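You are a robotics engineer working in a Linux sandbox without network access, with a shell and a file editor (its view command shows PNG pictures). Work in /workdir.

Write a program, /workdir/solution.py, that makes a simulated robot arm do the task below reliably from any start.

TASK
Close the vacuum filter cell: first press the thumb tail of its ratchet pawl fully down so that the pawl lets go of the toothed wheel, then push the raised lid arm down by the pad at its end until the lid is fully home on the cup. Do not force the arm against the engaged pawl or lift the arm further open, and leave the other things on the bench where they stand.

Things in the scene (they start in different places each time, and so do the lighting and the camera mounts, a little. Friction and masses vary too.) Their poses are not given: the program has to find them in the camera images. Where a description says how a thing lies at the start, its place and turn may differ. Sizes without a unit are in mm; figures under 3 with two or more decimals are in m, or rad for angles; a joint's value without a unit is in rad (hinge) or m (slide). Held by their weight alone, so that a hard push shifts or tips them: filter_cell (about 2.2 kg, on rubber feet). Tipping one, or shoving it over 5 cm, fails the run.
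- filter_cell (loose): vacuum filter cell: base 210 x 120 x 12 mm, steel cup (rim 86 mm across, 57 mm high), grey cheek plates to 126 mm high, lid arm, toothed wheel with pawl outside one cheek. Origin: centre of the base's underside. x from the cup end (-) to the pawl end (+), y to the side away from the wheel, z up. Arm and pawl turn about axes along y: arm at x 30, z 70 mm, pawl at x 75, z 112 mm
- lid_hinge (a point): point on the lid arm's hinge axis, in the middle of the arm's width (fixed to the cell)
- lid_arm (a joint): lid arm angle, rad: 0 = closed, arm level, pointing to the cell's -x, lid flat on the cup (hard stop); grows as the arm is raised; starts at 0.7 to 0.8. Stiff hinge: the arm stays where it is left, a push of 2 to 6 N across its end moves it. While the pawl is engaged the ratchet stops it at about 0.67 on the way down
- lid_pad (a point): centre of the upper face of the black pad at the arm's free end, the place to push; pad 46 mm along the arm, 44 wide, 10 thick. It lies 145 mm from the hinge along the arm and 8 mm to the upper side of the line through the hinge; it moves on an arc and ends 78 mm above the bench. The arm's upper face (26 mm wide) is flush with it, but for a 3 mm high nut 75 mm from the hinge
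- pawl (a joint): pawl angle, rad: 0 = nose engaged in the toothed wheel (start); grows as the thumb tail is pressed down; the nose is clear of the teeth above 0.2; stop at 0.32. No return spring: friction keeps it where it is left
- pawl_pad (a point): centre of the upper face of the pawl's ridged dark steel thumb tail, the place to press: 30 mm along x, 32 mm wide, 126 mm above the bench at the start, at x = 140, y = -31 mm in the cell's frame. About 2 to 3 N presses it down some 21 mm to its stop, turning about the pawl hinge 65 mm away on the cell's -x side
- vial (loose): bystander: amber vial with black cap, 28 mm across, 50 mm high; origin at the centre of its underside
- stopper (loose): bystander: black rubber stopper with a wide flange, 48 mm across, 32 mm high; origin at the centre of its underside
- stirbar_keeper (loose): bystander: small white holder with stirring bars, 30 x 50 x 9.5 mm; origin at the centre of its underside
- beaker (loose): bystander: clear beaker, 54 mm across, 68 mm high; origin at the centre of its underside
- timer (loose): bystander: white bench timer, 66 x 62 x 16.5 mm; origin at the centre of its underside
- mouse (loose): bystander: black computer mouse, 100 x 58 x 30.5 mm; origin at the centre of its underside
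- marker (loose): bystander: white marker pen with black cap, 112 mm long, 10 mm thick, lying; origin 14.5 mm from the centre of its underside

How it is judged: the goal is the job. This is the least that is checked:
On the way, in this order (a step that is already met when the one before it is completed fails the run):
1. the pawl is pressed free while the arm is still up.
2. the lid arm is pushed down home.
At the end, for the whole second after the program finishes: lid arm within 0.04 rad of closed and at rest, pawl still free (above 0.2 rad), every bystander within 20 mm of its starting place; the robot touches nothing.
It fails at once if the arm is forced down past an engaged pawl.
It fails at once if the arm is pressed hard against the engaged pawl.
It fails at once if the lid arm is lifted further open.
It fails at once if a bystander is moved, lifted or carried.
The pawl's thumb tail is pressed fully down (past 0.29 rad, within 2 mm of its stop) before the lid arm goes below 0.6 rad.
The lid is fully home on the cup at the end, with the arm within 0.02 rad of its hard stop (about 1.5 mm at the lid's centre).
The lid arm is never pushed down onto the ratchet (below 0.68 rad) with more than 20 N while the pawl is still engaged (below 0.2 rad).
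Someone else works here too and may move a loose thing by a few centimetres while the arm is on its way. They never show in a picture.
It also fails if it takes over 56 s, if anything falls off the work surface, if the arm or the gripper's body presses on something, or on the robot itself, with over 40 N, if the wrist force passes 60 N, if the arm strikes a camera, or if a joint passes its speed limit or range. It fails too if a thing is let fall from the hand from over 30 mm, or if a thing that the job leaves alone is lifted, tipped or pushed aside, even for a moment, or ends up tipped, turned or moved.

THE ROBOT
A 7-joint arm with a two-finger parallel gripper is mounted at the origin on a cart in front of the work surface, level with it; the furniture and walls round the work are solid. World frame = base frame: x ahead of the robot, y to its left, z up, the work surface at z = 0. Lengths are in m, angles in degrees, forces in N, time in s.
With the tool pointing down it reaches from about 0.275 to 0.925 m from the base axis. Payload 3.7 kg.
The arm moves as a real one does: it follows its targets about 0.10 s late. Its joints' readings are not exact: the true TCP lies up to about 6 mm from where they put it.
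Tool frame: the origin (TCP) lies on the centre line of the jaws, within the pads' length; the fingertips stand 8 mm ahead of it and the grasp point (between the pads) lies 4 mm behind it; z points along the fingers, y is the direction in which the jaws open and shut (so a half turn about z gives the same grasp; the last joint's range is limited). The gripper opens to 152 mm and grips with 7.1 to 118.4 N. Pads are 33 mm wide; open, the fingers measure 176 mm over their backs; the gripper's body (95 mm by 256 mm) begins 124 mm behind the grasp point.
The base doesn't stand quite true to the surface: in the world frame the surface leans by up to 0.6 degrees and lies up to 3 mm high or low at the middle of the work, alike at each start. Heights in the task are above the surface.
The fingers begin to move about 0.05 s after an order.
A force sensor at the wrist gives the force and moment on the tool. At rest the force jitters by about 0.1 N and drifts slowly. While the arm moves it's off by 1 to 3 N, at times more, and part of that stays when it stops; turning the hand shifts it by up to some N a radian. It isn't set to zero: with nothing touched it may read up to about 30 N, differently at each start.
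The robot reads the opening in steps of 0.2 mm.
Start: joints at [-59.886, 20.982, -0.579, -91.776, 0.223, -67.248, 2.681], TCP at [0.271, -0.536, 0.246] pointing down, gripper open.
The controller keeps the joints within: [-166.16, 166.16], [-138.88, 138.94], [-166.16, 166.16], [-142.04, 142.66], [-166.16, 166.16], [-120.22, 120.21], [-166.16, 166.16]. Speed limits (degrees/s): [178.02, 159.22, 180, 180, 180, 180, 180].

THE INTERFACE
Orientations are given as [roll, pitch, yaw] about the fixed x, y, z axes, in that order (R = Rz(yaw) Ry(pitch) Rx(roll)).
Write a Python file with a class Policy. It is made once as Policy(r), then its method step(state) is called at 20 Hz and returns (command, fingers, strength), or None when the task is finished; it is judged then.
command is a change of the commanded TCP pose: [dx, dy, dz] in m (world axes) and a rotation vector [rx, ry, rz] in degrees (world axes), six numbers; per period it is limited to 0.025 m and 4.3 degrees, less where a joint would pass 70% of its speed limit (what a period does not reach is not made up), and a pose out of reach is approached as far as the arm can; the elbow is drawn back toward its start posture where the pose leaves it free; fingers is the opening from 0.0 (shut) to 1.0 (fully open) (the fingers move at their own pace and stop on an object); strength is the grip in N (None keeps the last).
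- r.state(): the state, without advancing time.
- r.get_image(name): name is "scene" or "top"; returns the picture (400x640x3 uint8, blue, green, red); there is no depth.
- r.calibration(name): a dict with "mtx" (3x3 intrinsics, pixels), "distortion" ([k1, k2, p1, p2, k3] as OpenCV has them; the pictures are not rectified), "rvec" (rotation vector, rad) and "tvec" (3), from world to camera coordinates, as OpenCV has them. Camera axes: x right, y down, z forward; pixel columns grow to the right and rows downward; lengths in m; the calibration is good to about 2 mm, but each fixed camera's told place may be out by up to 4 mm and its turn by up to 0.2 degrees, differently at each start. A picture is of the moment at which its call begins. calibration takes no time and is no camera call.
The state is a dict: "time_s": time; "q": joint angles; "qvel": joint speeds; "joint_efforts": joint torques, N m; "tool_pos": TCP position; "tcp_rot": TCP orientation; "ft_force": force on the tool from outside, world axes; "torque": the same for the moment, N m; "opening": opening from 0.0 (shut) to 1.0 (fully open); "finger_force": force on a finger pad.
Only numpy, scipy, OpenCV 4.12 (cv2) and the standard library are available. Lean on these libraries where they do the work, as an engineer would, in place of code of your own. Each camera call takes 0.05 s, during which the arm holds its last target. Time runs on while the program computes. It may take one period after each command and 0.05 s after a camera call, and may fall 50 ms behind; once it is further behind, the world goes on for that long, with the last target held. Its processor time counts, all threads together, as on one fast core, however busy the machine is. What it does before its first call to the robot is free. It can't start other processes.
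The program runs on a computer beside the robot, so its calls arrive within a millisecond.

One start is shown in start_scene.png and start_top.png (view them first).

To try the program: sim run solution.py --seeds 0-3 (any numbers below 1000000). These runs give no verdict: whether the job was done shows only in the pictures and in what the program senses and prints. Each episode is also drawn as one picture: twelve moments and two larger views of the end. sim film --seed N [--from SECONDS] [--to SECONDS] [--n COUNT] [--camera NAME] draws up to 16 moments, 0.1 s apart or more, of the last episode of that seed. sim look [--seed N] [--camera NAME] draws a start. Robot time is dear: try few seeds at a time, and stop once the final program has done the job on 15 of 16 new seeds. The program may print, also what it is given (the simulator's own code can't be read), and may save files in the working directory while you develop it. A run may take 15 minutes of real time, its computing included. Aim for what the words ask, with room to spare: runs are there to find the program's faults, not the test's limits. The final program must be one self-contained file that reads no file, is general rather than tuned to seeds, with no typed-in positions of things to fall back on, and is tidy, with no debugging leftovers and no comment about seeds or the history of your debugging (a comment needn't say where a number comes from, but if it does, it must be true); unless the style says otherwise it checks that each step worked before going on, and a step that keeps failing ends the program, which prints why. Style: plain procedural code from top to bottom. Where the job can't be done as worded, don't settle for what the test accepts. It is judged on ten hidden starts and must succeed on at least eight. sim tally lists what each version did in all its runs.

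View /workdir/start_scene.png

View /workdir/start_top.png

```bash
cd /workdir; ls -la; sim --help; nproc; python3 -V
```

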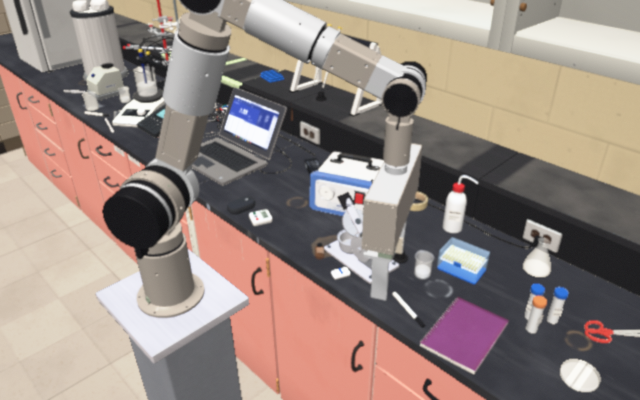

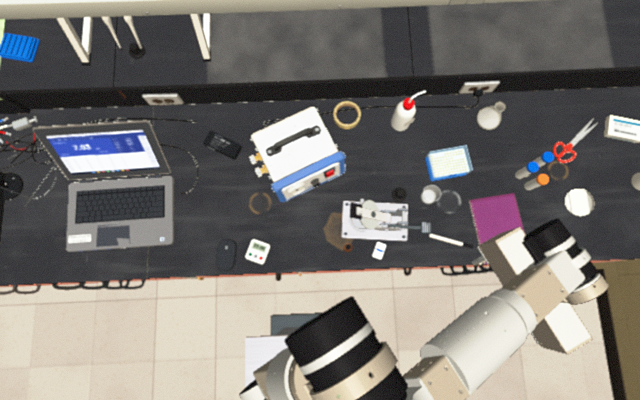

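```text
total 784
drwxr-xr-x  3 agent agent   4096 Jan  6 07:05 .
drwxr-xr-x 23 root  root    4096 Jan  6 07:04 ..
drwxr-xr-x  2 agent agent   4096 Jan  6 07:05 pics
-rw-r--r--  1 agent agent 337546 Jan  1  1970 start_scene.png
-rw-r--r--  1 agent agent 446598 Jan  1  1970 start_top.png
usage: sim [-h] {run,look,film,tally} ...

positional arguments:
  {run,look,film,tally}

options:
  -h, --help            show this help message and exit
4
Python 3.13.15
```

```bash
cd /workdir; sim run --help; sim look --help; sim film --help; sim tally --help; ls pics; python3 -c "
import cv2
for n,(x,y) in (('top',(380,220)),('scene',(370,250))):
    im=cv2.imread(f'start_{n}.png'); print(im.shape)
    cv2.imwrite(f'/tmp/z_{n}.png',cv2.resize(im[y-60:y+60,x-80:x+80],None,fx=7,fy=7,interpolation=cv2.INTER_CUBIC))
"
```

View /tmp/z_top.png

View /tmp/z_scene.png

```text
usage: sim run [-h] [--seeds SEEDS] [--film] program

positional arguments:
  program

options:
  -h, --help     show this help message and exit
  --seeds SEEDS
  --film
usage: sim look [-h] [--seed SEED] [--camera CAMERA]

options:
  -h, --help       show this help message and exit
  --seed SEED
  --camera CAMERA
usage: sim film [-h] [--seed SEED] [--from START] [--to STOP] [--n N]
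                [--camera CAMERA]

options:
  -h, --help       show this help message and exit
  --seed SEED
  --from START
  --to STOP
  --n N
  --camera CAMERA
usage: sim tally [-h] [program]

positional arguments:
  program

options:
  -h, --help  show this help message and exit
(400, 640, 3)
(400, 640, 3)
```

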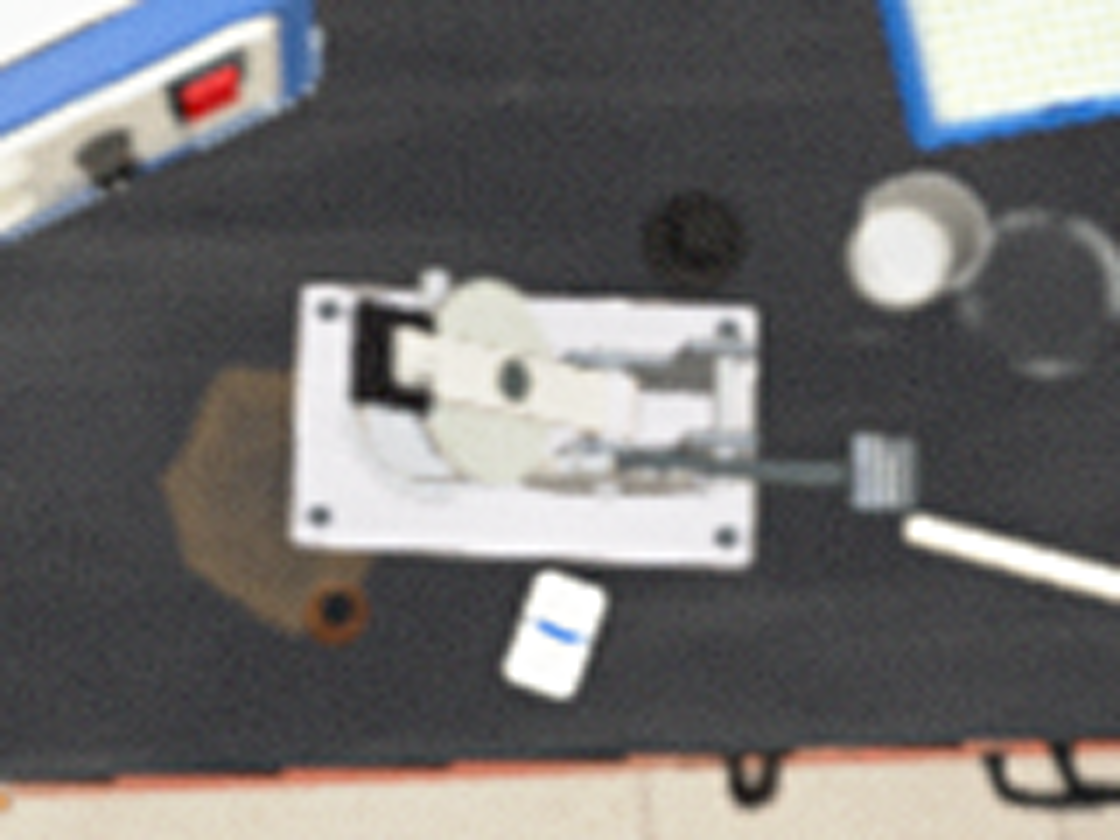

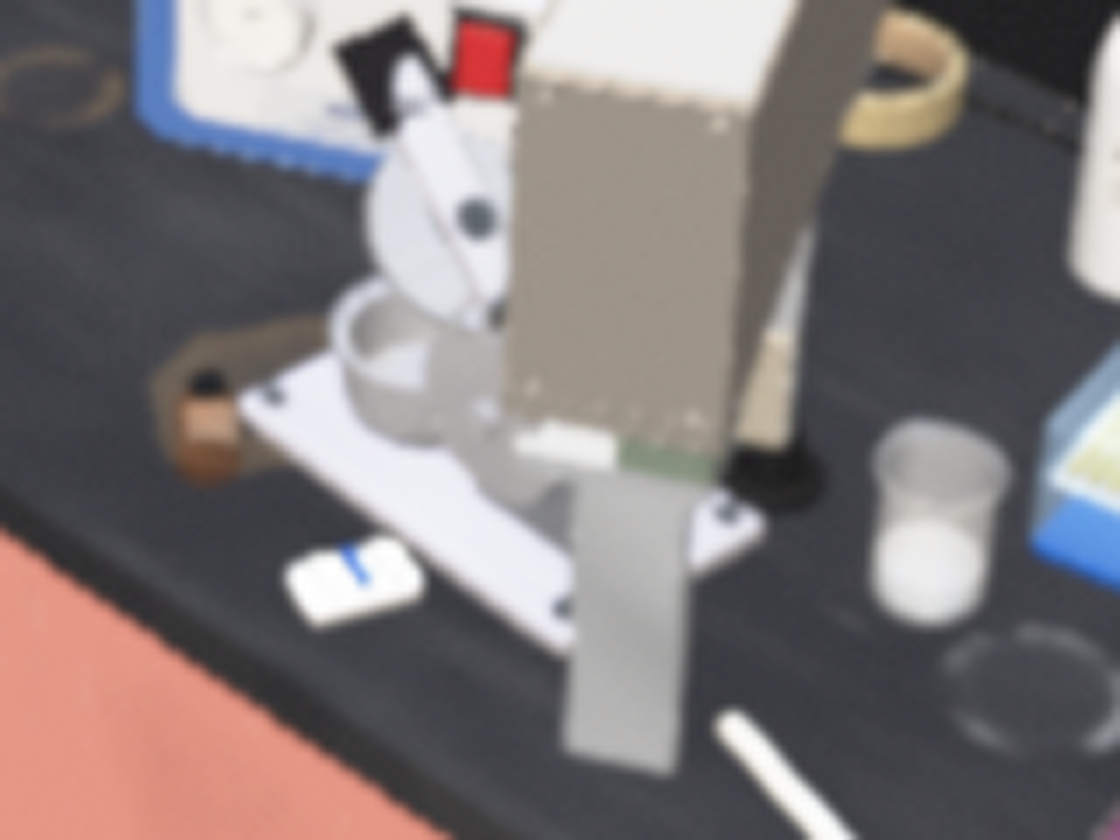

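```bash
cd /workdir; for s in 0 1 2; do sim look --seed $s; done; sim look --seed 3 --camera top; ls -la pics
```

```text
picture: /workdir/pics/look_1.png
picture: /workdir/pics/look_2.png
picture: /workdir/pics/look_3.png
picture: /workdir/pics/look_4.png
total 1416
drwxr-xr-x 2 agent agent   4096 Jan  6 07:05 .
drwxr-xr-x 3 agent agent   4096 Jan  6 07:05 ..
-rw-r--r-- 1 agent agent 321873 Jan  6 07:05 look_1.png
-rw-r--r-- 1 agent agent 335627 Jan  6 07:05 look_2.png
-rw-r--r-- 1 agent agent 334676 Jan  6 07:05 look_3.png
-rw-r--r-- 1 agent agent 443752 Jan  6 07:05 look_4.png
```

```bash
cd /workdir; for s in $(seq 4 19); do sim look --seed $s --camera top >/dev/null; done; ls pics; python3 -c "
import cv2,numpy as np
ims=[cv2.imread(f'pics/look_{i}.png') for i in range(5,21)]
print(ims[0].shape)
c=[cv2.resize(i[110:310,230:530],None,fx=1.5,fy=1.5,interpolation=cv2.INTER_CUBIC) for i in ims]
cv2.imwrite('/tmp/m.png',np.vstack([np.hstack(c[k*4:k*4+4]) for k in range(4)]))
"
```

View /tmp/m.png

```text
look_1.png
look_10.png
look_11.png
look_12.png
look_13.png
look_14.png
look_15.png
look_16.png
look_17.png
look_18.png
look_19.png
look_2.png
look_20.png
look_3.png
look_4.png
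look_5.png
look_6.png
look_7.png
look_8.png
look_9.png
(400, 640, 3)
```

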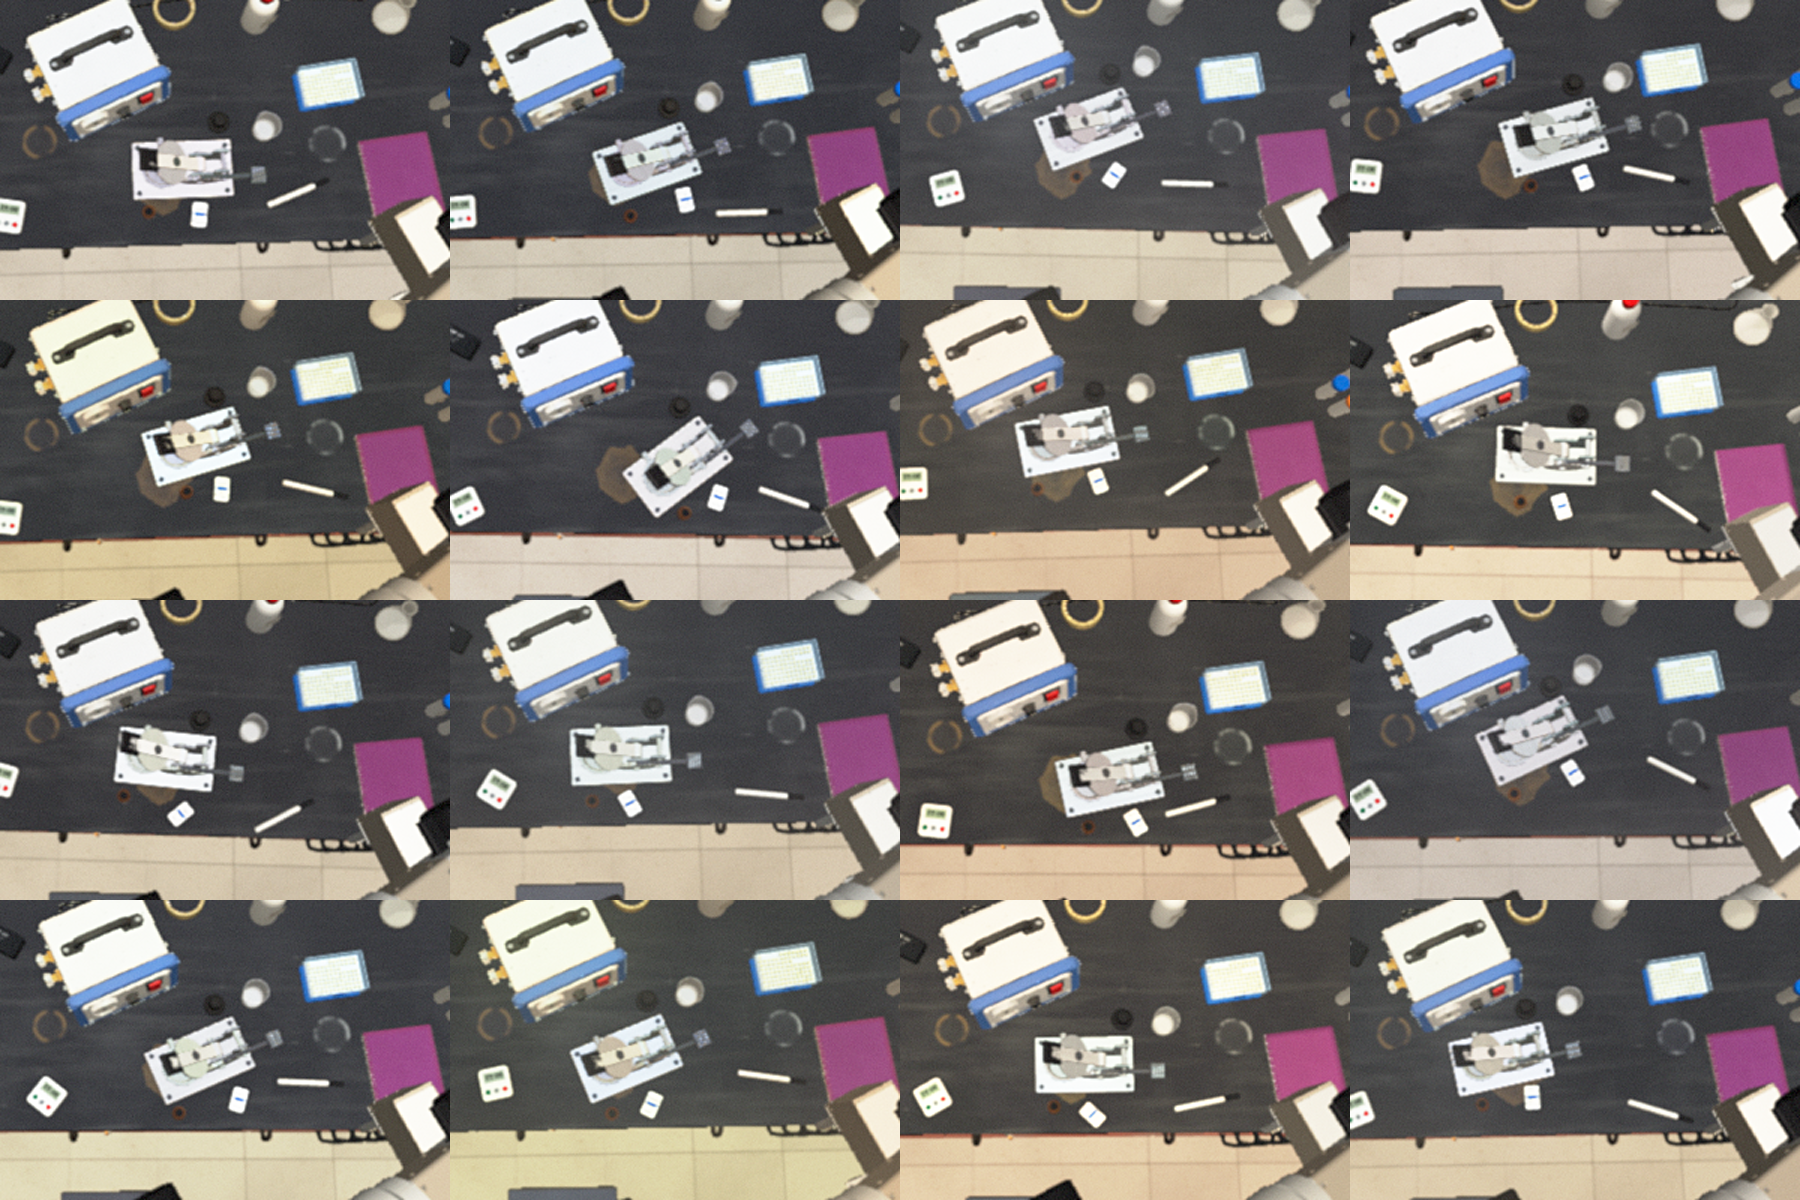

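```bash
cd /workdir; mkdir -p data; cat > probe0.py <<'E'
import pickle, time, numpy as np
class Policy:
    def __init__(s, r):
        s.r=r
        d={n:(r.calibration(n),[r.get_image(n) for _ in range(2)]) for n in ('top','scene')}
        d['state']=r.state()
        print({n:d[n][0] for n in ('top','scene')}, d['state'])
        pickle.dump(d,open('data/p0_%d.pkl'%int(time.time()*1000),'wb'))
    def step(s, st):
        return None
E
sim run probe0.py --seeds 0-5; ls data pics
```

```text
seed 0: ran (1.5 s)
  peaks (forces smoothed over 0.04 s; joint_speed as a share of its limit): {'wrist_N': 0.04, 'joint_speed': 0.0}
  printed:
    {'top': {'mtx': array([[443.44081079,   0.        , 324.05206835],
           [  0.        , 443.44081079, 195.62903041],
           [  0.        ,   0.        ,   1.        ]]), 'distortion': array([0.02187633, 0.        , 0.        , 0.        , 0.        ]), 'rvec': array([ 2.13489395, -2.12586779,  0.18978713]), 'tvec': array([-0.09139643,  0.5724481 ,  1.34302808])}, 'scene': {'mtx': array([[519.8123212 ,   0.        , 333.15840862],
           [  0.        , 519.8123212 , 198.10620198],
           [  0.        ,   0.        ,   1.        ]]), 'distortion': array([-0.04731609,  0.        ,  0.        ,  0.        ,  0.        ]), 'rvec': array([ 1.98310269, -0.88037202,  0.43960724]), 'tvec': array([-0.44726005,  0.28570426,  1.42827233])}} {'time_s': 0.2, 'q': array([-59.8854569 ,  21.01896374,  -0.57392984, -91.82103596,
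             0.23115986, -67.24852303,   2.68186487]), 'qvel': array([-0.00118553,  0.01308248, -0.01866704,  0.03778004,  0.0033293 ,
            0.02629803, -0.00541355]), 'joint_efforts': array([ 3.66999477e-01, -6.91162635e+01, -2.14473870e+00,  3.03897310e+01,
           -1.11575966e+00,  7.27738657e-02,  4.68438917e-03]), 'tool_pos': array([ 0.27039891, -0.53505689,  0.24576341]), 'tcp_rot': array([-1.79996913e+02,  8.76451927e-02, -6.31927808e+01]), 'ft_force': array([ 2.07884077,  3.95128047, -6.88234565]), 'torque': array([ 0.12439293, -0.0141624 ,  0.04043373]), 'finger_force': 0.0, 'opening': 1.0000262329485834}
seed 1: ran (1.5 s)
  peaks (forces smoothed over 0.04 s; joint_speed as a share of its limit): {'wrist_N': 0.04, 'joint_speed': 0.0}
  printed:
    {'top': {'mtx': array([[443.44081079,   0.        , 324.05206835],
           [  0.        , 443.44081079, 195.62903041],
           [  0.        ,   0.        ,   1.        ]]), 'distortion': array([0.02187633, 0.        , 0.        , 0.        , 0.        ]), 'rvec': array([ 2.12562277, -2.16579931,  0.16933231]), 'tvec': array([-0.09894588,  0.54311307,  1.35288501])}, 'scene': {'mtx': array([[519.8123212 ,   0.        , 333.15840862],
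           [  0.        , 519.8123212 , 198.10620198],
           [  0.        ,   0.        ,   1.        ]]), 'distortion': array([-0.04731609,  0.        ,  0.        ,  0.        ,  0.        ]), 'rvec': array([ 1.99299669, -0.85791913,  0.4599217 ]), 'tvec': array([-0.45875612,  0.29486285,  1.40785626])}} {'time_s': 0.2, 'q': array([-59.88626267,  21.01958366,  -0.57351125, -91.82107374,
             0.23026838, -67.24856809,   2.68132743]), 'qvel': array([ 0.01048436, -0.01461329, -0.01095494,  0.01389912,  0.00831946,
            0.00543315, -0.00541343]), 'joint_efforts': array([ 3.63341782e-01, -6.91179212e+01, -2.14577651e+00,  3.04008383e+01,
           -1.11803544e+00,  5.40576255e-02,  1.33971701e-02]), 'tool_pos': array([ 0.27038994, -0.53506126,  0.24575706]), 'tcp_rot': array([-1.79997623e+02,  8.83169778e-02, -6.31923136e+01]), 'ft_force': array([ 0.43716916, -4.11735906, -1.88626996]), 'torque': array([ 0.00847954, -0.00588492,  0.00608361]), 'finger_force': 0.0, 'opening': 1.0000262329485834}
seed 2: ran (1.5 s)
  peaks (forces smoothed over 0.04 s; joint_speed as a share of its limit): {'wrist_N': 0.04, 'joint_speed': 0.0}
  printed:
    {'top': {'mtx': array([[443.44081079,   0.        , 324.05206835],
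           [  0.        , 443.44081079, 195.62903041],
           [  0.        ,   0.        ,   1.        ]]), 'distortion': array([0.02187633, 0.        , 0.        , 0.        , 0.        ]), 'rvec': array([ 2.09883593, -2.16147796,  0.17625383]), 'tvec': array([-0.08494413,  0.55916746,  1.37238181])}, 'scene': {'mtx': array([[519.8123212 ,   0.        , 333.15840862],
           [  0.        , 519.8123212 , 198.10620198],
           [  0.        ,   0.        ,   1.        ]]), 'distortion': array([-0.04731609,  0.        ,  0.        ,  0.        ,  0.        ]), 'rvec': array([ 2.00292661, -0.85195601,  0.46206919]), 'tvec': array([-0.46125977,  0.27270421,  1.43639171])}} {'time_s': 0.2, 'q': array([-59.88567299,  21.01866683,  -0.57383708, -91.82153681,
             0.2310203 , -67.24844418,   2.68149559]), 'qvel': array([ 0.0296996 ,  0.00667772, -0.03078633, -0.00152439,  0.01858059,
            0.01911106, -0.00611998]), 'joint_efforts': array([ 3.55109667e-01, -6.91032314e+01, -2.15976687e+00,  3.03866501e+01,
           -1.11730659e+00,  6.42849172e-02, -1.10600144e-02]), 'tool_pos': array([ 0.27039497, -0.53505448,  0.24576303]), 'tcp_rot': array([-1.79997011e+02,  8.77661409e-02, -6.31924888e+01]), 'ft_force': array([-0.28221265, -1.48719386, -6.01587136]), 'torque': array([ 0.04470358, -0.08559139,  0.02735624]), 'finger_force': 0.0, 'opening': 1.0000262329485834}
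seed 3: ran (1.5 s)
  peaks (forces smoothed over 0.04 s; joint_speed as a share of its limit): {'wrist_N': 0.04, 'joint_speed': 0.0}
  printed:
    {'top': {'mtx': array([[443.44081079,   0.        , 324.05206835],
           [  0.        , 443.44081079, 195.62903041],
           [  0.        ,   0.        ,   1.        ]]), 'distortion': array([0.02187633, 0.        , 0.        , 0.        , 0.        ]), 'rvec': array([ 2.12285594, -2.15052665,  0.16400542]), 'tvec': array([-0.09252426,  0.55590482,  1.37183561])}, 'scene': {'mtx': array([[519.8123212 ,   0.        , 333.15840862],
           [  0.        , 519.8123212 , 198.10620198],
           [  0.        ,   0.        ,   1.        ]]), 'distortion': array([-0.04731609,  0.        ,  0.        ,  0.        ,  0.        ]), 'rvec': array([ 2.01334783, -0.81642357,  0.46959545]), 'tvec': array([-0.45319793,  0.27803741,  1.42968418])}} {'time_s': 0.2, 'q': array([-59.88613448,  21.01940178,  -0.57404707, -91.82155062,
             0.23080433, -67.24871164,   2.68116988]), 'qvel': array([ 0.02001777,  0.01334657, -0.01525291, -0.02996346,  0.01875106,
            0.03593523,  0.00762786]), 'joint_efforts': array([ 3.60964123e-01, -6.91250827e+01, -2.12925227e+00,  3.03797310e+01,
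           -1.10804196e+00,  3.69004176e-02, -6.69448098e-03]), 'tool_pos': array([ 0.27038607, -0.53505572,  0.2457556 ]), 'tcp_rot': array([-1.79997340e+02,  8.87671469e-02, -6.31927373e+01]), 'ft_force': array([1.96173113, 0.02686012, 0.53336291]), 'torque': array([-0.0005547 , -0.01376748,  0.02361571]), 'finger_force': 0.0, 'opening': 1.0000262329485834}
seed 4: ran (1.5 s)
  peaks (forces smoothed over 0.04 s; joint_speed as a share of its limit): {'wrist_N': 0.04, 'joint_speed': 0.0}
  printed:
    {'top': {'mtx': array([[443.44081079,   0.        , 324.05206835],
           [  0.        , 443.44081079, 195.62903041],
           [  0.        ,   0.        ,   1.        ]]), 'distortion': array([0.02187633, 0.        , 0.        , 0.        , 0.        ]), 'rvec': array([ 2.09756264, -2.16236941,  0.19650699]), 'tvec': array([-0.09202128,  0.58237732,  1.33456962])}, 'scene': {'mtx': array([[519.8123212 ,   0.        , 333.15840862],
           [  0.        , 519.8123212 , 198.10620198],
           [  0.        ,   0.        ,   1.        ]]), 'distortion': array([-0.04731609,  0.        ,  0.        ,  0.        ,  0.        ]), 'rvec': array([ 2.01561274, -0.86389577,  0.46086185]), 'tvec': array([-0.46204861,  0.27741806,  1.42284735])}} {'time_s': 0.2, 'q': array([-59.88627603,  21.01877587,  -0.57366291, -91.82139697,
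             0.23006454, -67.24844434,   2.68119408]), 'qvel': array([-0.00618384, -0.00475977, -0.04388716, -0.01344776,  0.03070973,
            0.02016296, -0.00270181]), 'joint_efforts': array([ 3.71801889e-01, -6.91150715e+01, -2.13563912e+00,  3.03891173e+01,
           -1.10830582e+00,  5.09348756e-02,  3.09602846e-02]), 'tool_pos': array([ 0.27038645, -0.5350612 ,  0.24576352]), 'tcp_rot': array([-1.79997828e+02,  8.76978255e-02, -6.31922575e+01]), 'ft_force': array([-4.93978155, -0.57108953, -1.61314898]), 'torque': array([-0.0207801 ,  0.14654528,  0.02975681]), 'finger_force': 0.0, 'opening': 1.0000262329485834}
seed 5: ran (1.5 s)
  peaks (forces smoothed over 0.04 s; joint_speed as a share of its limit): {'wrist_N': 0.04, 'joint_speed': 0.0}
  printed:
    {'top': {'mtx': array([[443.44081079,   0.        , 324.05206835],
           [  0.        , 443.44081079, 195.62903041],
           [  0.        ,   0.        ,   1.        ]]), 'distortion': array([0.02187633, 0.        , 0.        , 0.        , 0.        ]), 'rvec': array([ 2.10605051, -2.14566426,  0.19866572]), 'tvec': array([-0.09384893,  0.56762158,  1.36732341])}, 'scene': {'mtx': array([[519.8123212 ,   0.        , 333.15840862],
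           [  0.        , 519.8123212 , 198.10620198],
           [  0.        ,   0.        ,   1.        ]]), 'distortion': array([-0.04731609,  0.        ,  0.        ,  0.        ,  0.        ]), 'rvec': array([ 1.97431319, -0.87157223,  0.46249198]), 'tvec': array([-0.44948189,  0.31565953,  1.40225901])}} {'time_s': 0.2, 'q': array([-59.88600318,  21.01918725,  -0.57382031, -91.82149911,
             0.23022402, -67.24831938,   2.68165842]), 'qvel': array([ 0.02264082,  0.00753611, -0.0330191 , -0.01484537, -0.0169763 ,
            0.01399328,  0.00219619]), 'joint_efforts': array([ 3.58096245e-01, -6.91112265e+01, -2.11156167e+00,  3.04012683e+01,
           -1.13144959e+00,  5.34907710e-02,  4.82953313e-04]), 'tool_pos': array([ 0.27038806, -0.5350594 ,  0.24575849]), 'tcp_rot': array([-1.79997761e+02,  8.80893653e-02, -6.31926581e+01]), 'ft_force': array([ 0.71800799, -4.7362277 , -0.82960665]), 'torque': array([-0.32288344, -0.03177913, -0.11923187]), 'finger_force': 0.0, 'opening': 1.0000262329485834}
6 run
data:
p0_1799219230895.pkl
p0_1799219231107.pkl
p0_1799219231773.pkl
p0_1799219231882.pkl
p0_1799219235806.pkl
p0_1799219235909.pkl

pics:
look_1.png
look_10.png
look_11.png
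look_12.png
look_13.png
look_14.png
look_15.png
look_16.png
look_17.png
look_18.png
look_19.png
look_2.png
look_20.png
look_3.png
look_4.png
look_5.png
look_6.png
look_7.png
look_8.png
look_9.png
```

```bash
cd /workdir; cat > /tmp/a.py <<'E'
import pickle,glob,cv2,numpy as np
rows=[]
for f in sorted(glob.glob('data/p0_*'))[:4]:
    d=pickle.load(open(f,'rb'))
    for n in ('top','scene'):
        c=d[n][0];R=cv2.Rodrigues(c['rvec'])[0];print(n,-R.T@c['tvec'])
    c=d['top'][0]
    xs=np.arange(0.70,0.38,-0.0005); ys=np.arange(0.05,-0.40,-0.0005)
    X,Y=np.meshgrid(xs,ys,indexing='ij')
    P=np.stack([X,Y,X*0+0.012],-1).reshape(-1,3)
    uv=cv2.projectPoints(P,c['rvec'],c['tvec'],c['mtx'],c['distortion'])[0].reshape(X.shape+(2,)).astype('f4')
    im=((d['top'][1][0].astype(float)+d['top'][1][1])/2).astype('u1')
    print('noise',np.std(d['top'][1][0].astype(float)-d['top'][1][1])/1.414)
    rows.append(cv2.remap(im,uv[...,0],uv[...,1],cv2.INTER_CUBIC))
cv2.imwrite('/tmp/m.png',np.vstack([np.hstack(rows[:2]),np.hstack(rows[2:])]))
E
python3 /tmp/a.py
```

View /tmp/m.png

```text
top [ 0.33161004 -0.10532783  1.44168813]
scene [-0.43261683 -1.06107353  1.00680468]
noise 2.7969309047086086
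top [ 0.33138996 -0.09820595  1.41971696]
scene [-0.42229012 -1.05258445  0.99659298]
noise 2.8235322039409017
top [ 0.31617411 -0.10477788  1.44650306]
scene [-0.44155956 -1.07229739  1.00277254]
noise 2.8209845734248633
top [ 0.32916908 -0.08676081  1.42263658]
scene [-0.43764082 -1.07038445  0.99215824]
noise 2.8320057216191015
```

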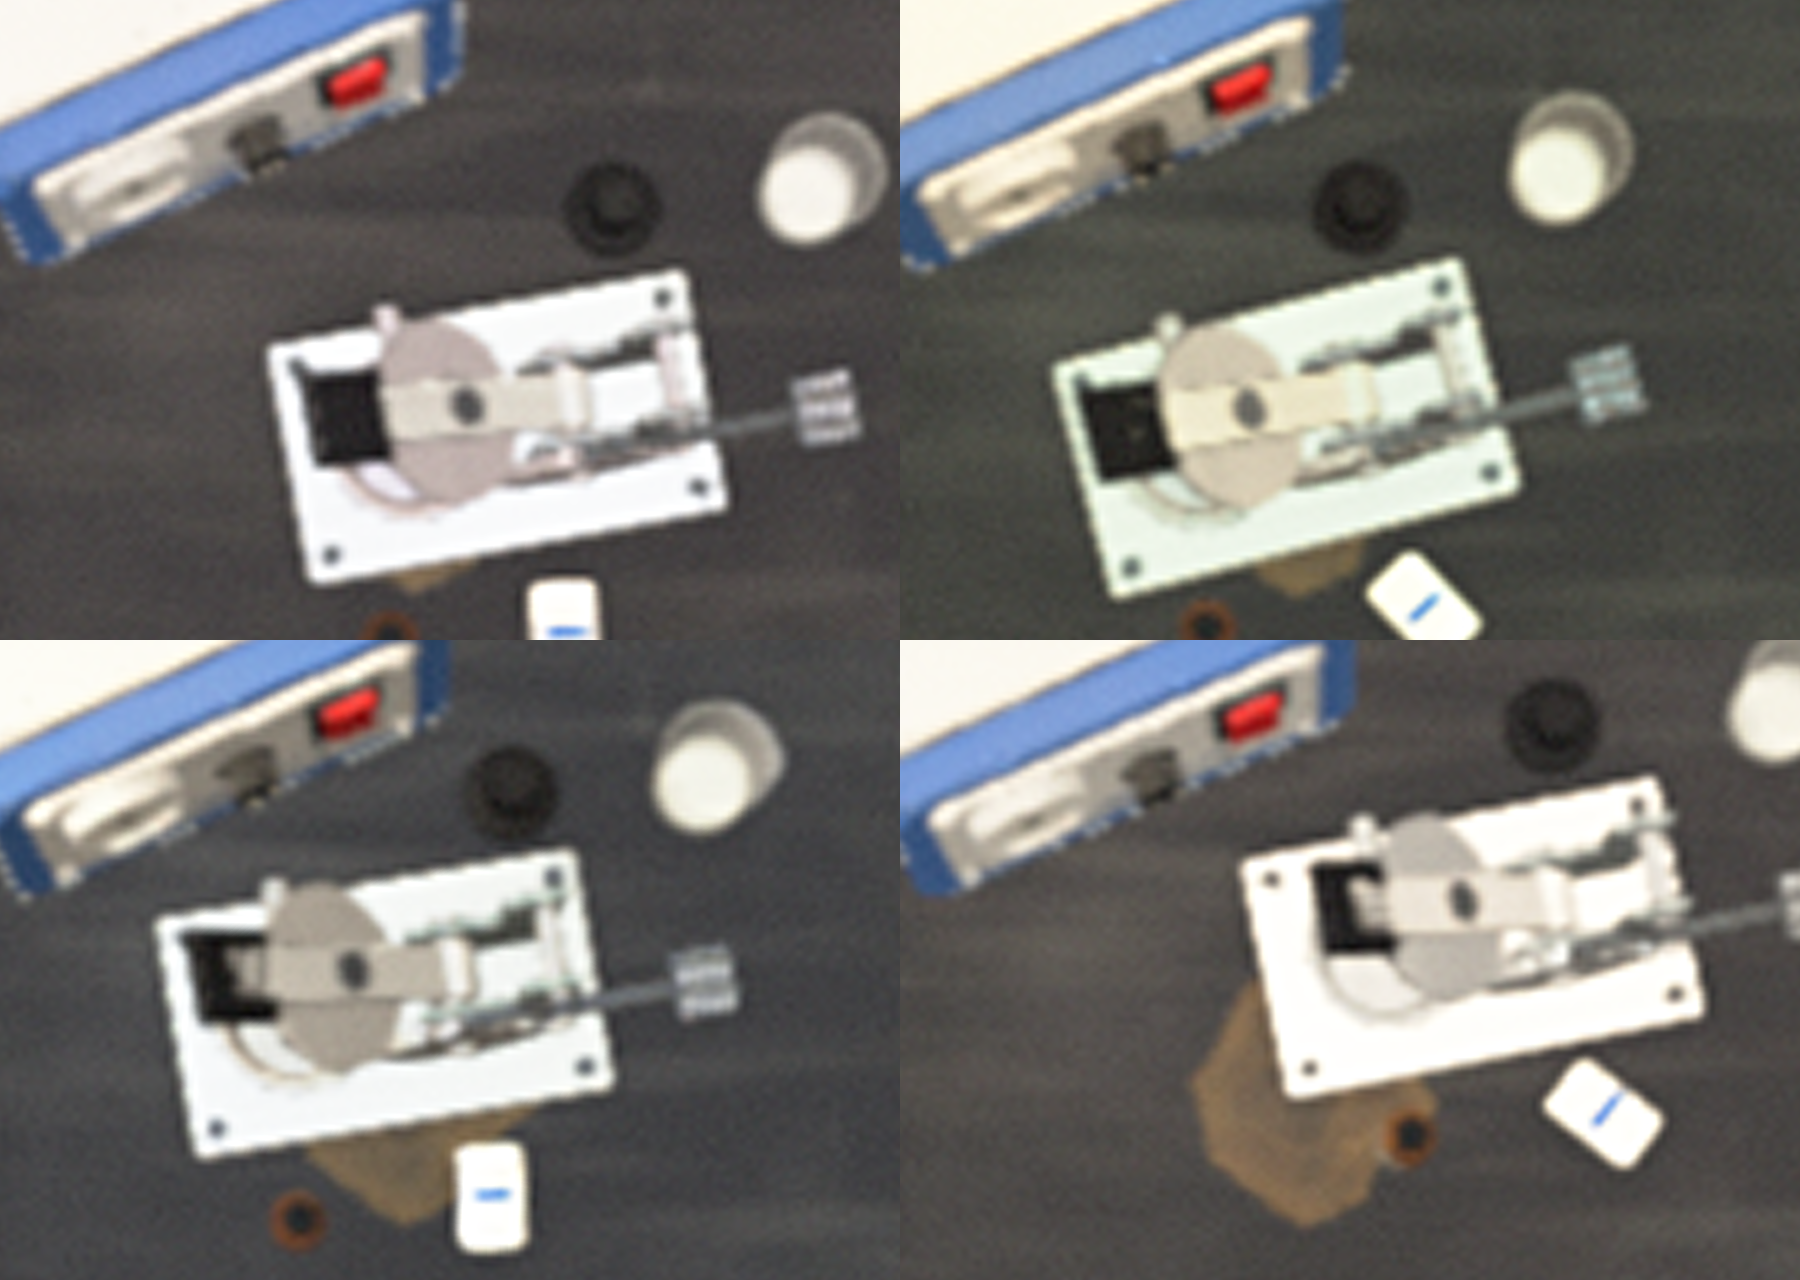

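```bash
cd /workdir; cat > vis.py <<'E'
import cv2, numpy as np
from scipy.optimize import least_squares
from scipy.ndimage import map_coordinates
HALF=np.array([0.105,0.060]); TOP=0.012
def project(cal,p):
    p=np.asarray(p,float)
    return cv2.projectPoints(p.reshape(-1,3),cal['rvec'],cal['tvec'],cal['mtx'],cal['distortion'])[0].reshape(p.shape[:-1]+(2,))
def to_world(pose,p):
    c,s=np.cos(pose[2]),np.sin(pose[2])
    return np.asarray(p,float)@np.array([[c,s,0],[-s,c,0],[0,0,1]])+[pose[0],pose[1],0]
def sample(img,cal,p):
    uv=project(cal,p).astype('f4')
    return cv2.remap(img,uv[...,0],uv[...,1],cv2.INTER_LINEAR)
def search(img,cal,lo,hi,yaws,g=0.004):
    xs=np.arange(lo[0],hi[0],g); ys=np.arange(lo[1],hi[1],g)
    X,Y=np.meshgrid(xs,ys,indexing='ij')
    plan=sample(img,cal,np.dstack([X,Y,X*0+TOP]))
    plan=np.clip((plan-90)/60,0,1)
    k=np.arange(-35,36)*g
    U,V=np.meshgrid(k,k,indexing='ij')
    out=[]
    for a in yaws:
        d=np.maximum(abs(U*np.cos(a)+V*np.sin(a))-HALF[0],abs(V*np.cos(a)-U*np.sin(a))-HALF[1])
        i=((d<0)&(d>-0.012)).astype('f4');o=((d>0)&(d<0.012)).astype('f4')
        sc=cv2.filter2D(plan,-1,i/i.sum()-o/o.sum(),borderType=cv2.BORDER_CONSTANT)
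        j=np.unravel_index(sc.argmax(),sc.shape)
        out.append((sc[j],xs[j[0]],ys[j[1]],a))
    return out
def outline():
    P=[];N=[]
    for ax in (0,1):
        for s in (-1,1):
            for t in np.arange(-HALF[1-ax]+0.005,HALF[1-ax]-0.004,0.005):
                p=np.array([0,0,TOP]);p[ax]=s*HALF[ax];p[1-ax]=t
                n=np.zeros(3);n[ax]=s
                P.append(p);N.append(n)
    return np.array(P),np.array(N)
def refine(img,cal,pose):
    P,N=outline()
    for reach in (0.010,0.007):
        t=np.arange(-reach,reach+1e-6,0.0005)
        pr=sample(img,cal,to_world(pose,P[:,None]+t[:,None]*N[:,None]))
        pr=cv2.GaussianBlur(pr,(0,1),2.5)
        g=-np.gradient(pr,axis=1)
        j=g.argmax(1)
        ok=(pr[:,:4].mean(1)-pr[:,-4:].mean(1)>50)&(j>1)&(j<len(t)-2)
        E=to_world(pose,P+t[j,None]*N)[ok]
        def res(q): return ((E-to_world(q,P[ok]))*to_world([0,0,q[2]],N[ok])).sum(1)
        pose=least_squares(res,pose,loss='cauchy',f_scale=0.001).x
    r=res(pose)
    return pose,r,N[ok],E,(abs(r)<0.002).sum()/len(P)
E
cat > /tmp/b.py <<'E'
import sys;sys.path.insert(0,'/workdir')
from vis import *
import pickle,glob,time
D=[pickle.load(open(f,'rb')) for f in sorted(glob.glob('data/p0_*'))]
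items=[(d['top'][0],d['top'][1][0]) for d in D]+[(D[0]['top'][0],cv2.imread(f'pics/look_{i}.png')) for i in range(5,21)]
for cal,im in items:
    g=im.astype('f4').mean(2);t=time.process_time()
    o=search(g,cal,(0.2,-0.9),(1.0,0.9),np.radians(np.arange(0,180,4)))
    b=max(o);sec=max(x for x in o if np.hypot(x[1]-b[1],x[2]-b[2])>0.1)
    p,r,N,E,fr=refine(g,cal,np.array(b[1:]))
    print('%.2f %.2f'%(b[0],sec[0]),np.round(p[:2],4),'%.1f'%np.degrees(p[2]),'in %.2f'%fr,'t %.2f'%(time.process_time()-t),[round(1e3*np.median(r[N[:,a]!=0]),1) for a in (0,1)])
E
python3 /tmp/b.py
```

```text
0.77 0.59 [ 0.4862 -0.198 ] 100.4 in 0.96 t 0.43 [np.float64(1.1), np.float64(0.6)]
0.75 0.55 [ 0.4861 -0.1426] 104.9 in 0.96 t 0.41 [np.float64(1.0), np.float64(0.5)]
0.74 0.58 [ 0.5183 -0.1418] 99.8 in 0.91 t 0.34 [np.float64(1.4), np.float64(0.5)]
0.71 0.55 [ 0.5502 -0.2349] 101.5 in 0.64 t 0.42 [np.float64(1.2), np.float64(1.3)]
0.81 0.58 [ 0.496 -0.223] 108.3 in 0.90 t 0.41 [np.float64(0.9), np.float64(0.8)]
0.78 0.46 [ 0.4975 -0.1932] 90.3 in 0.93 t 0.42 [np.float64(0.9), np.float64(0.7)]
0.73 0.42 [ 0.4703 -0.1837] 91.4 in 0.57 t 0.41 [np.float64(1.2), np.float64(1.4)]
0.86 0.60 [ 0.4842 -0.2177] 108.6 in 0.94 t 0.41 [np.float64(-0.0), np.float64(0.1)]
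0.77 0.53 [ 0.5595 -0.2012] 109.7 in 0.92 t 0.41 [np.float64(0.6), np.float64(0.5)]
0.71 0.61 [ 0.5386 -0.2319] 105.2 in 0.50 t 0.40 [np.float64(0.6), np.float64(1.0)]
0.77 0.59 [ 0.5208 -0.216 ] 106.1 in 0.90 t 0.42 [np.float64(0.8), np.float64(0.6)]
0.79 0.53 [ 0.4765 -0.2836] 126.2 in 0.96 t 0.40 [np.float64(0.5), np.float64(0.7)]
0.77 0.54 [ 0.5324 -0.154 ] 100.4 in 0.93 t 0.42 [np.float64(-0.0), np.float64(0.0)]
0.65 0.44 [ 0.5009 -0.2138] 87.3 in 0.73 t 0.40 [np.float64(0.8), np.float64(1.0)]
0.73 0.51 [ 0.4939 -0.15  ] 83.1 in 0.88 t 0.40 [np.float64(0.5), np.float64(0.5)]
0.69 0.44 [ 0.5012 -0.1585] 91.7 in 0.64 t 0.40 [np.float64(0.9), np.float64(1.2)]
0.72 0.64 [ 0.448  -0.2424] 101.3 in 0.62 t 0.40 [np.float64(1.2), np.float64(0.9)]
0.70 0.51 [ 0.5327 -0.1837] 114.0 in 0.59 t 0.39 [np.float64(0.6), np.float64(1.0)]
0.82 0.55 [ 0.4905 -0.2239] 112.5 in 0.96 t 0.39 [np.float64(0.4), np.float64(0.5)]
0.69 0.59 [ 0.4929 -0.1717] 111.7 in 0.52 t 0.39 [np.float64(0.8), np.float64(1.1)]
0.75 0.53 [ 0.4815 -0.1899] 90.2 in 0.93 t 0.43 [np.float64(0.5), np.float64(0.1)]
0.72 0.64 [ 0.4944 -0.1188] 102.1 in 0.95 t 0.41 [np.float64(0.4), np.float64(0.0)]
```

```bash
cd /workdir; cat vis.py > probe1.py; cat >> probe1.py <<'E'
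import pickle,time
from scipy.spatial.transform import Rotation as Rot
class Policy:
    def __init__(s,r):
        s.r=r; s.g=s.run(); s.log=[]
    def step(s,st): return next(s.g,None)
    def snap(s,tag):
        s.log.append((tag,s.r.state(),s.r.get_image('top'),s.r.get_image('scene')))
    def move(s,p,yaw,v=0.2):
        R=Rot.from_euler('xyz',[np.pi,0,yaw]); d=np.array(p)-s.p; w=(R*s.R.inv()).as_rotvec(degrees=True)
        n=int(max(np.linalg.norm(d)/v*1.5,np.linalg.norm(w)/40*1.5,0.3)*20)
        u=np.linspace(0,1,n+1);u=u*u*(3-2*u)
        for k in np.diff(u): yield (np.r_[d*k,w*k],0.0,40)
        s.p=np.array(p);s.R=R
        for _ in range(6): yield (np.zeros(6),0.0,40)
        st=s.r.state(); print(round(st['time_s'],2),np.round(st['tool_pos']-p,4),np.round(st['tcp_rot'],1),np.round(st['ft_force'],1),np.round(st['q']),st['opening'])
    def run(s):
        r=s.r;st=r.state();s.p=st['tool_pos'].copy();s.R=Rot.from_euler('xyz',st['tcp_rot'],degrees=True)
        cal=r.calibration('top');s.snap('start')
        g=s.log[0][2].astype('f4').mean(2)
        b=max(search(g,cal,(0.2,-0.9),(1.0,0.9),np.radians(np.arange(0,180,4))))
        p=refine(g,cal,np.array(b[1:]))[0]
        q=p+[0,0,-np.pi]
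        dark=lambda p:sample(g,cal,to_world(p,[[[-0.078,0,0.18]]]))[0,0]
        if dark(q)<dark(p):p=q
        print(p)
        h=to_world(p,[0.145,-0.031,0.30])
        yield from s.move(s.p+[0,0,0.06],np.radians(-63)); s.snap('up')
        yield from s.move((s.p+h)/2,p[2]); s.snap('half')
        yield from s.move(h,p[2]); s.snap('high')
        yield from s.move(h-[0,0,0.08],p[2]); s.snap('mid')
        yield from s.move(h-[0,0,0.13],p[2]); s.snap('low')
        yield from s.move(h-[0,0,0.03],p[2])
        yield from s.move(to_world(p,[-0.04,0,0.27]),p[2]); s.snap('lid')
        pickle.dump((p,{n:r.calibration(n) for n in ('top','scene')},s.log),open('data/p1_%d.pkl'%int(p[0]*1e4),'wb'))
E
sim run probe1.py --seeds 0-3; ls data
```

```text
seed 0: ran (10.14 s, 0.19 s of it while the program computed)
  peaks (forces smoothed over 0.04 s; joint_speed as a share of its limit): {'wrist_N': 2.89, 'joint_speed': 0.22}
  printed:
    [ 0.55015525 -0.23490796 -1.36991367]
    1.04 [ 0.001  -0.0002  0.001 ] [-1.799e+02 -1.000e-01 -6.300e+01] [ 2.3  4.2 -6.7] [-60.  19.  -0. -87.   0. -74.   3.] 0.038168940188877225
    2.59 [-0.0008 -0.0012  0.0017] [-1.80e+02 -1.00e-01 -7.86e+01] [ 3.4  3.7 -7. ] [-46.  20.   1. -85.  -0. -75.  33.] 0.0025445960125918153
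    4.14 [0.0008 0.0003 0.0004] [ 1.80e+02 -1.00e-01 -7.84e+01] [ 3.   3.9 -6.9] [-35.  25.   5. -77.  -2. -77.  48.] 0.0025445960125918153
    5.14 [ 0.0005 -0.0013  0.001 ] [179.9  -0.2 -78.5] [ 3.   3.5 -7.2] [-34.  28.   3. -84.  -2. -68.  48.] 0.0025445960125918153
    5.89 [-0.0005 -0.0002 -0.0003] [179.9  -0.  -78.5] [ 3.3  3.9 -6.7] [-34.  30.   2. -88.  -1. -62.  47.] 0.0025445960125918153
    7.04 [ 0.0006  0.0012 -0.0006] [179.9  -0.  -78.4] [ 3.2  3.7 -6.9] [-34.  26.   3. -80.  -1. -74.  47.] 0.0025445960125918153
    8.74 [-0.0001 -0.0004  0.0009] [-1.80e+02 -1.00e-01 -7.85e+01] [ 3.4  3.6 -6.7] [-19.  17.   2. -94.  -1. -69.  62.] 0.0025445960125918153
seed 1: ran (10.26 s, 0.21 s of it while the program computed)
  peaks (forces smoothed over 0.04 s; joint_speed as a share of its limit): {'wrist_N': 2.81, 'joint_speed': 0.2}
  printed:
    [ 0.48606633 -0.14264338 -1.31148974]
    1.06 [ 0.001  -0.0002  0.001 ] [-1.799e+02 -1.000e-01 -6.300e+01] [ 0.4 -4.1 -1.6] [-60.  19.  -0. -87.   0. -74.   3.] 0.038168940188877225
    2.66 [ 0.0011 -0.0002  0.0012] [-1.8e+02 -1.0e-01 -7.5e+01] [-0.  -4.3 -1.7] [-45.  15.   1. -92.  -0. -73.  31.] 0.0025445960125918153
    4.26 [0.0025 0.0007 0.0006] [-179.9   -0.2  -74.9] [ 0.3 -4.3 -1.9] [-30.  16.   4. -92.  -1. -73.  49.] 0.0025445960125918153
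    5.26 [ 0.0007 -0.0013  0.0011] [ 1.80e+02 -1.00e-01 -7.51e+01] [ 0.  -3.7 -1.6] [-29.  19.   2. -98.  -1. -63.  48.] 0.0025445960125918153
    6.01 [-0.0006 -0.0001 -0.0001] [179.9  -0.  -75.1] [-0.3 -4.  -1.7] [ -28.   22.    1. -102.   -0.  -57.   48.] 0.0025445960125918153
    7.16 [-0.0001 -0.0002 -0.0007] [179.9   0.  -75.1] [ 0.2 -3.8 -2.2] [-28.  17.   0. -94.  -0. -69.  48.] 0.0025445960125918153
    8.86 [0.0004 0.0021 0.001 ] [-179.9   -0.   -74.9] [-0.1 -4.3 -1.4] [ -10.    9.    2. -105.   -0.  -66.   67.] 0.0025445960125918153
seed 2: ran (10.32 s, 0.17 s of it while the program computed)
  peaks (forces smoothed over 0.04 s; joint_speed as a share of its limit): {'wrist_N': 2.81, 'joint_speed': 0.23}
  printed:
    [ 0.51827036 -0.14184942 -1.39915546]
    1.02 [ 0.0009 -0.0002  0.001 ] [-1.799e+02 -1.000e-01 -6.300e+01] [-0.1 -1.5 -5.5] [-60.  19.  -0. -87.   0. -74.   3.] 0.038168940188877225
    2.67 [ 0.0005 -0.0007  0.0011] [-180.    -0.   -80.1] [-0.7 -1.9 -5.9] [-44.  16.   0. -91.  -0. -73.  37.] 0.0025445960125918153
    4.33 [0.0016 0.0011 0.0006] [-1.80e+02 -1.00e-01 -7.99e+01] [ 0.3 -1.5 -5.8] [-29.  17.   4. -89.  -1. -73.  55.] 0.0025445960125918153
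    5.33 [ 0.0006 -0.0012  0.001 ] [ 1.80e+02 -1.00e-01 -8.01e+01] [-0.3 -1.9 -5.6] [-28.  21.   2. -96.  -1. -64.  54.] 0.0025445960125918153
    6.08 [-0.0005 -0.0002 -0.0001] [179.9  -0.  -80.2] [-0.4 -1.6 -5.4] [-27.  23.   1. -99.  -0. -57.  54.] 0.0025445960125918153
    7.22 [-0.0005 -0.0005 -0.0006] [ 1.799e+02 -1.000e-01 -8.010e+01] [-0.8 -1.8 -6. ] [-27.  19.   1. -92.  -0. -70.  54.] 0.0025445960125918153
    8.93 [0.0005 0.0021 0.001 ] [-180.   -0.  -80.] [-0.  -1.8 -6.1] [ -10.   12.    2. -101.   -0.  -67.   73.] 0.0025445960125918153
seed 3: ran (9.94 s, 0.19 s of it while the program computed)
  peaks (forces smoothed over 0.04 s; joint_speed as a share of its limit): {'wrist_N': 2.79, 'joint_speed': 0.24}
  printed:
    [ 0.48620132 -0.19803738 -1.38922331]
    1.04 [ 0.001  -0.0002  0.001 ] [-1.8e+02 -1.0e-01 -6.3e+01] [ 2.   0.  -0.4] [-60.  19.  -0. -87.   0. -74.   3.] 0.038168940188877225
    2.49 [-0.0002 -0.0013  0.0012] [-180.    -0.   -79.7] [ 1.7 -0.5 -0.5] [-47.  17.   0. -90.  -0. -73.  33.] 0.0025445960125918153
    3.94 [0.0018 0.0007 0.0006] [-1.799e+02 -1.000e-01 -7.940e+01] [1.7 0.1 0.1] [-35.  18.   3. -89.  -1. -73.  48.] 0.0025445960125918153
    4.94 [ 0.0005 -0.0014  0.001 ] [ 1.799e+02 -1.000e-01 -7.960e+01] [ 1.8 -0.1 -0.1] [-34.  21.   1. -95.  -1. -64.  47.] 0.0025445960125918153
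    5.69 [-0.0005 -0.0001 -0.    ] [179.9  -0.  -79.6] [ 2.2 -0.2 -0. ] [-33.  24.   0. -99.  -0. -58.  47.] 0.0025445960125918153
    6.84 [-0.0005 -0.0002 -0.0005] [179.9  -0.  -79.6] [ 1.7 -0.2 -0.1] [-33.  19.   0. -91.  -0. -70.  47.] 0.0025445960125918153
    8.54 [0.0007 0.0019 0.0009] [-179.9   -0.   -79.4] [ 2.1 -0.5 -0.2] [ -16.   10.    2. -103.   -0.  -67.   65.] 0.0025445960125918153
seed 0 drawn, picture: /workdir/pics/film_10_0.png
seed 1 drawn, picture: /workdir/pics/film_10_1.png
seed 2 drawn, picture: /workdir/pics/film_10_2.png
seed 3 drawn, picture: /workdir/pics/film_10_3.png
4 run
p0_1799219230895.pkl
p0_1799219231107.pkl
p0_1799219231773.pkl
p0_1799219231882.pkl
p0_1799219235806.pkl
p0_1799219235909.pkl
p1_4860.pkl
p1_4862.pkl
p1_5182.pkl
p1_5501.pkl
```

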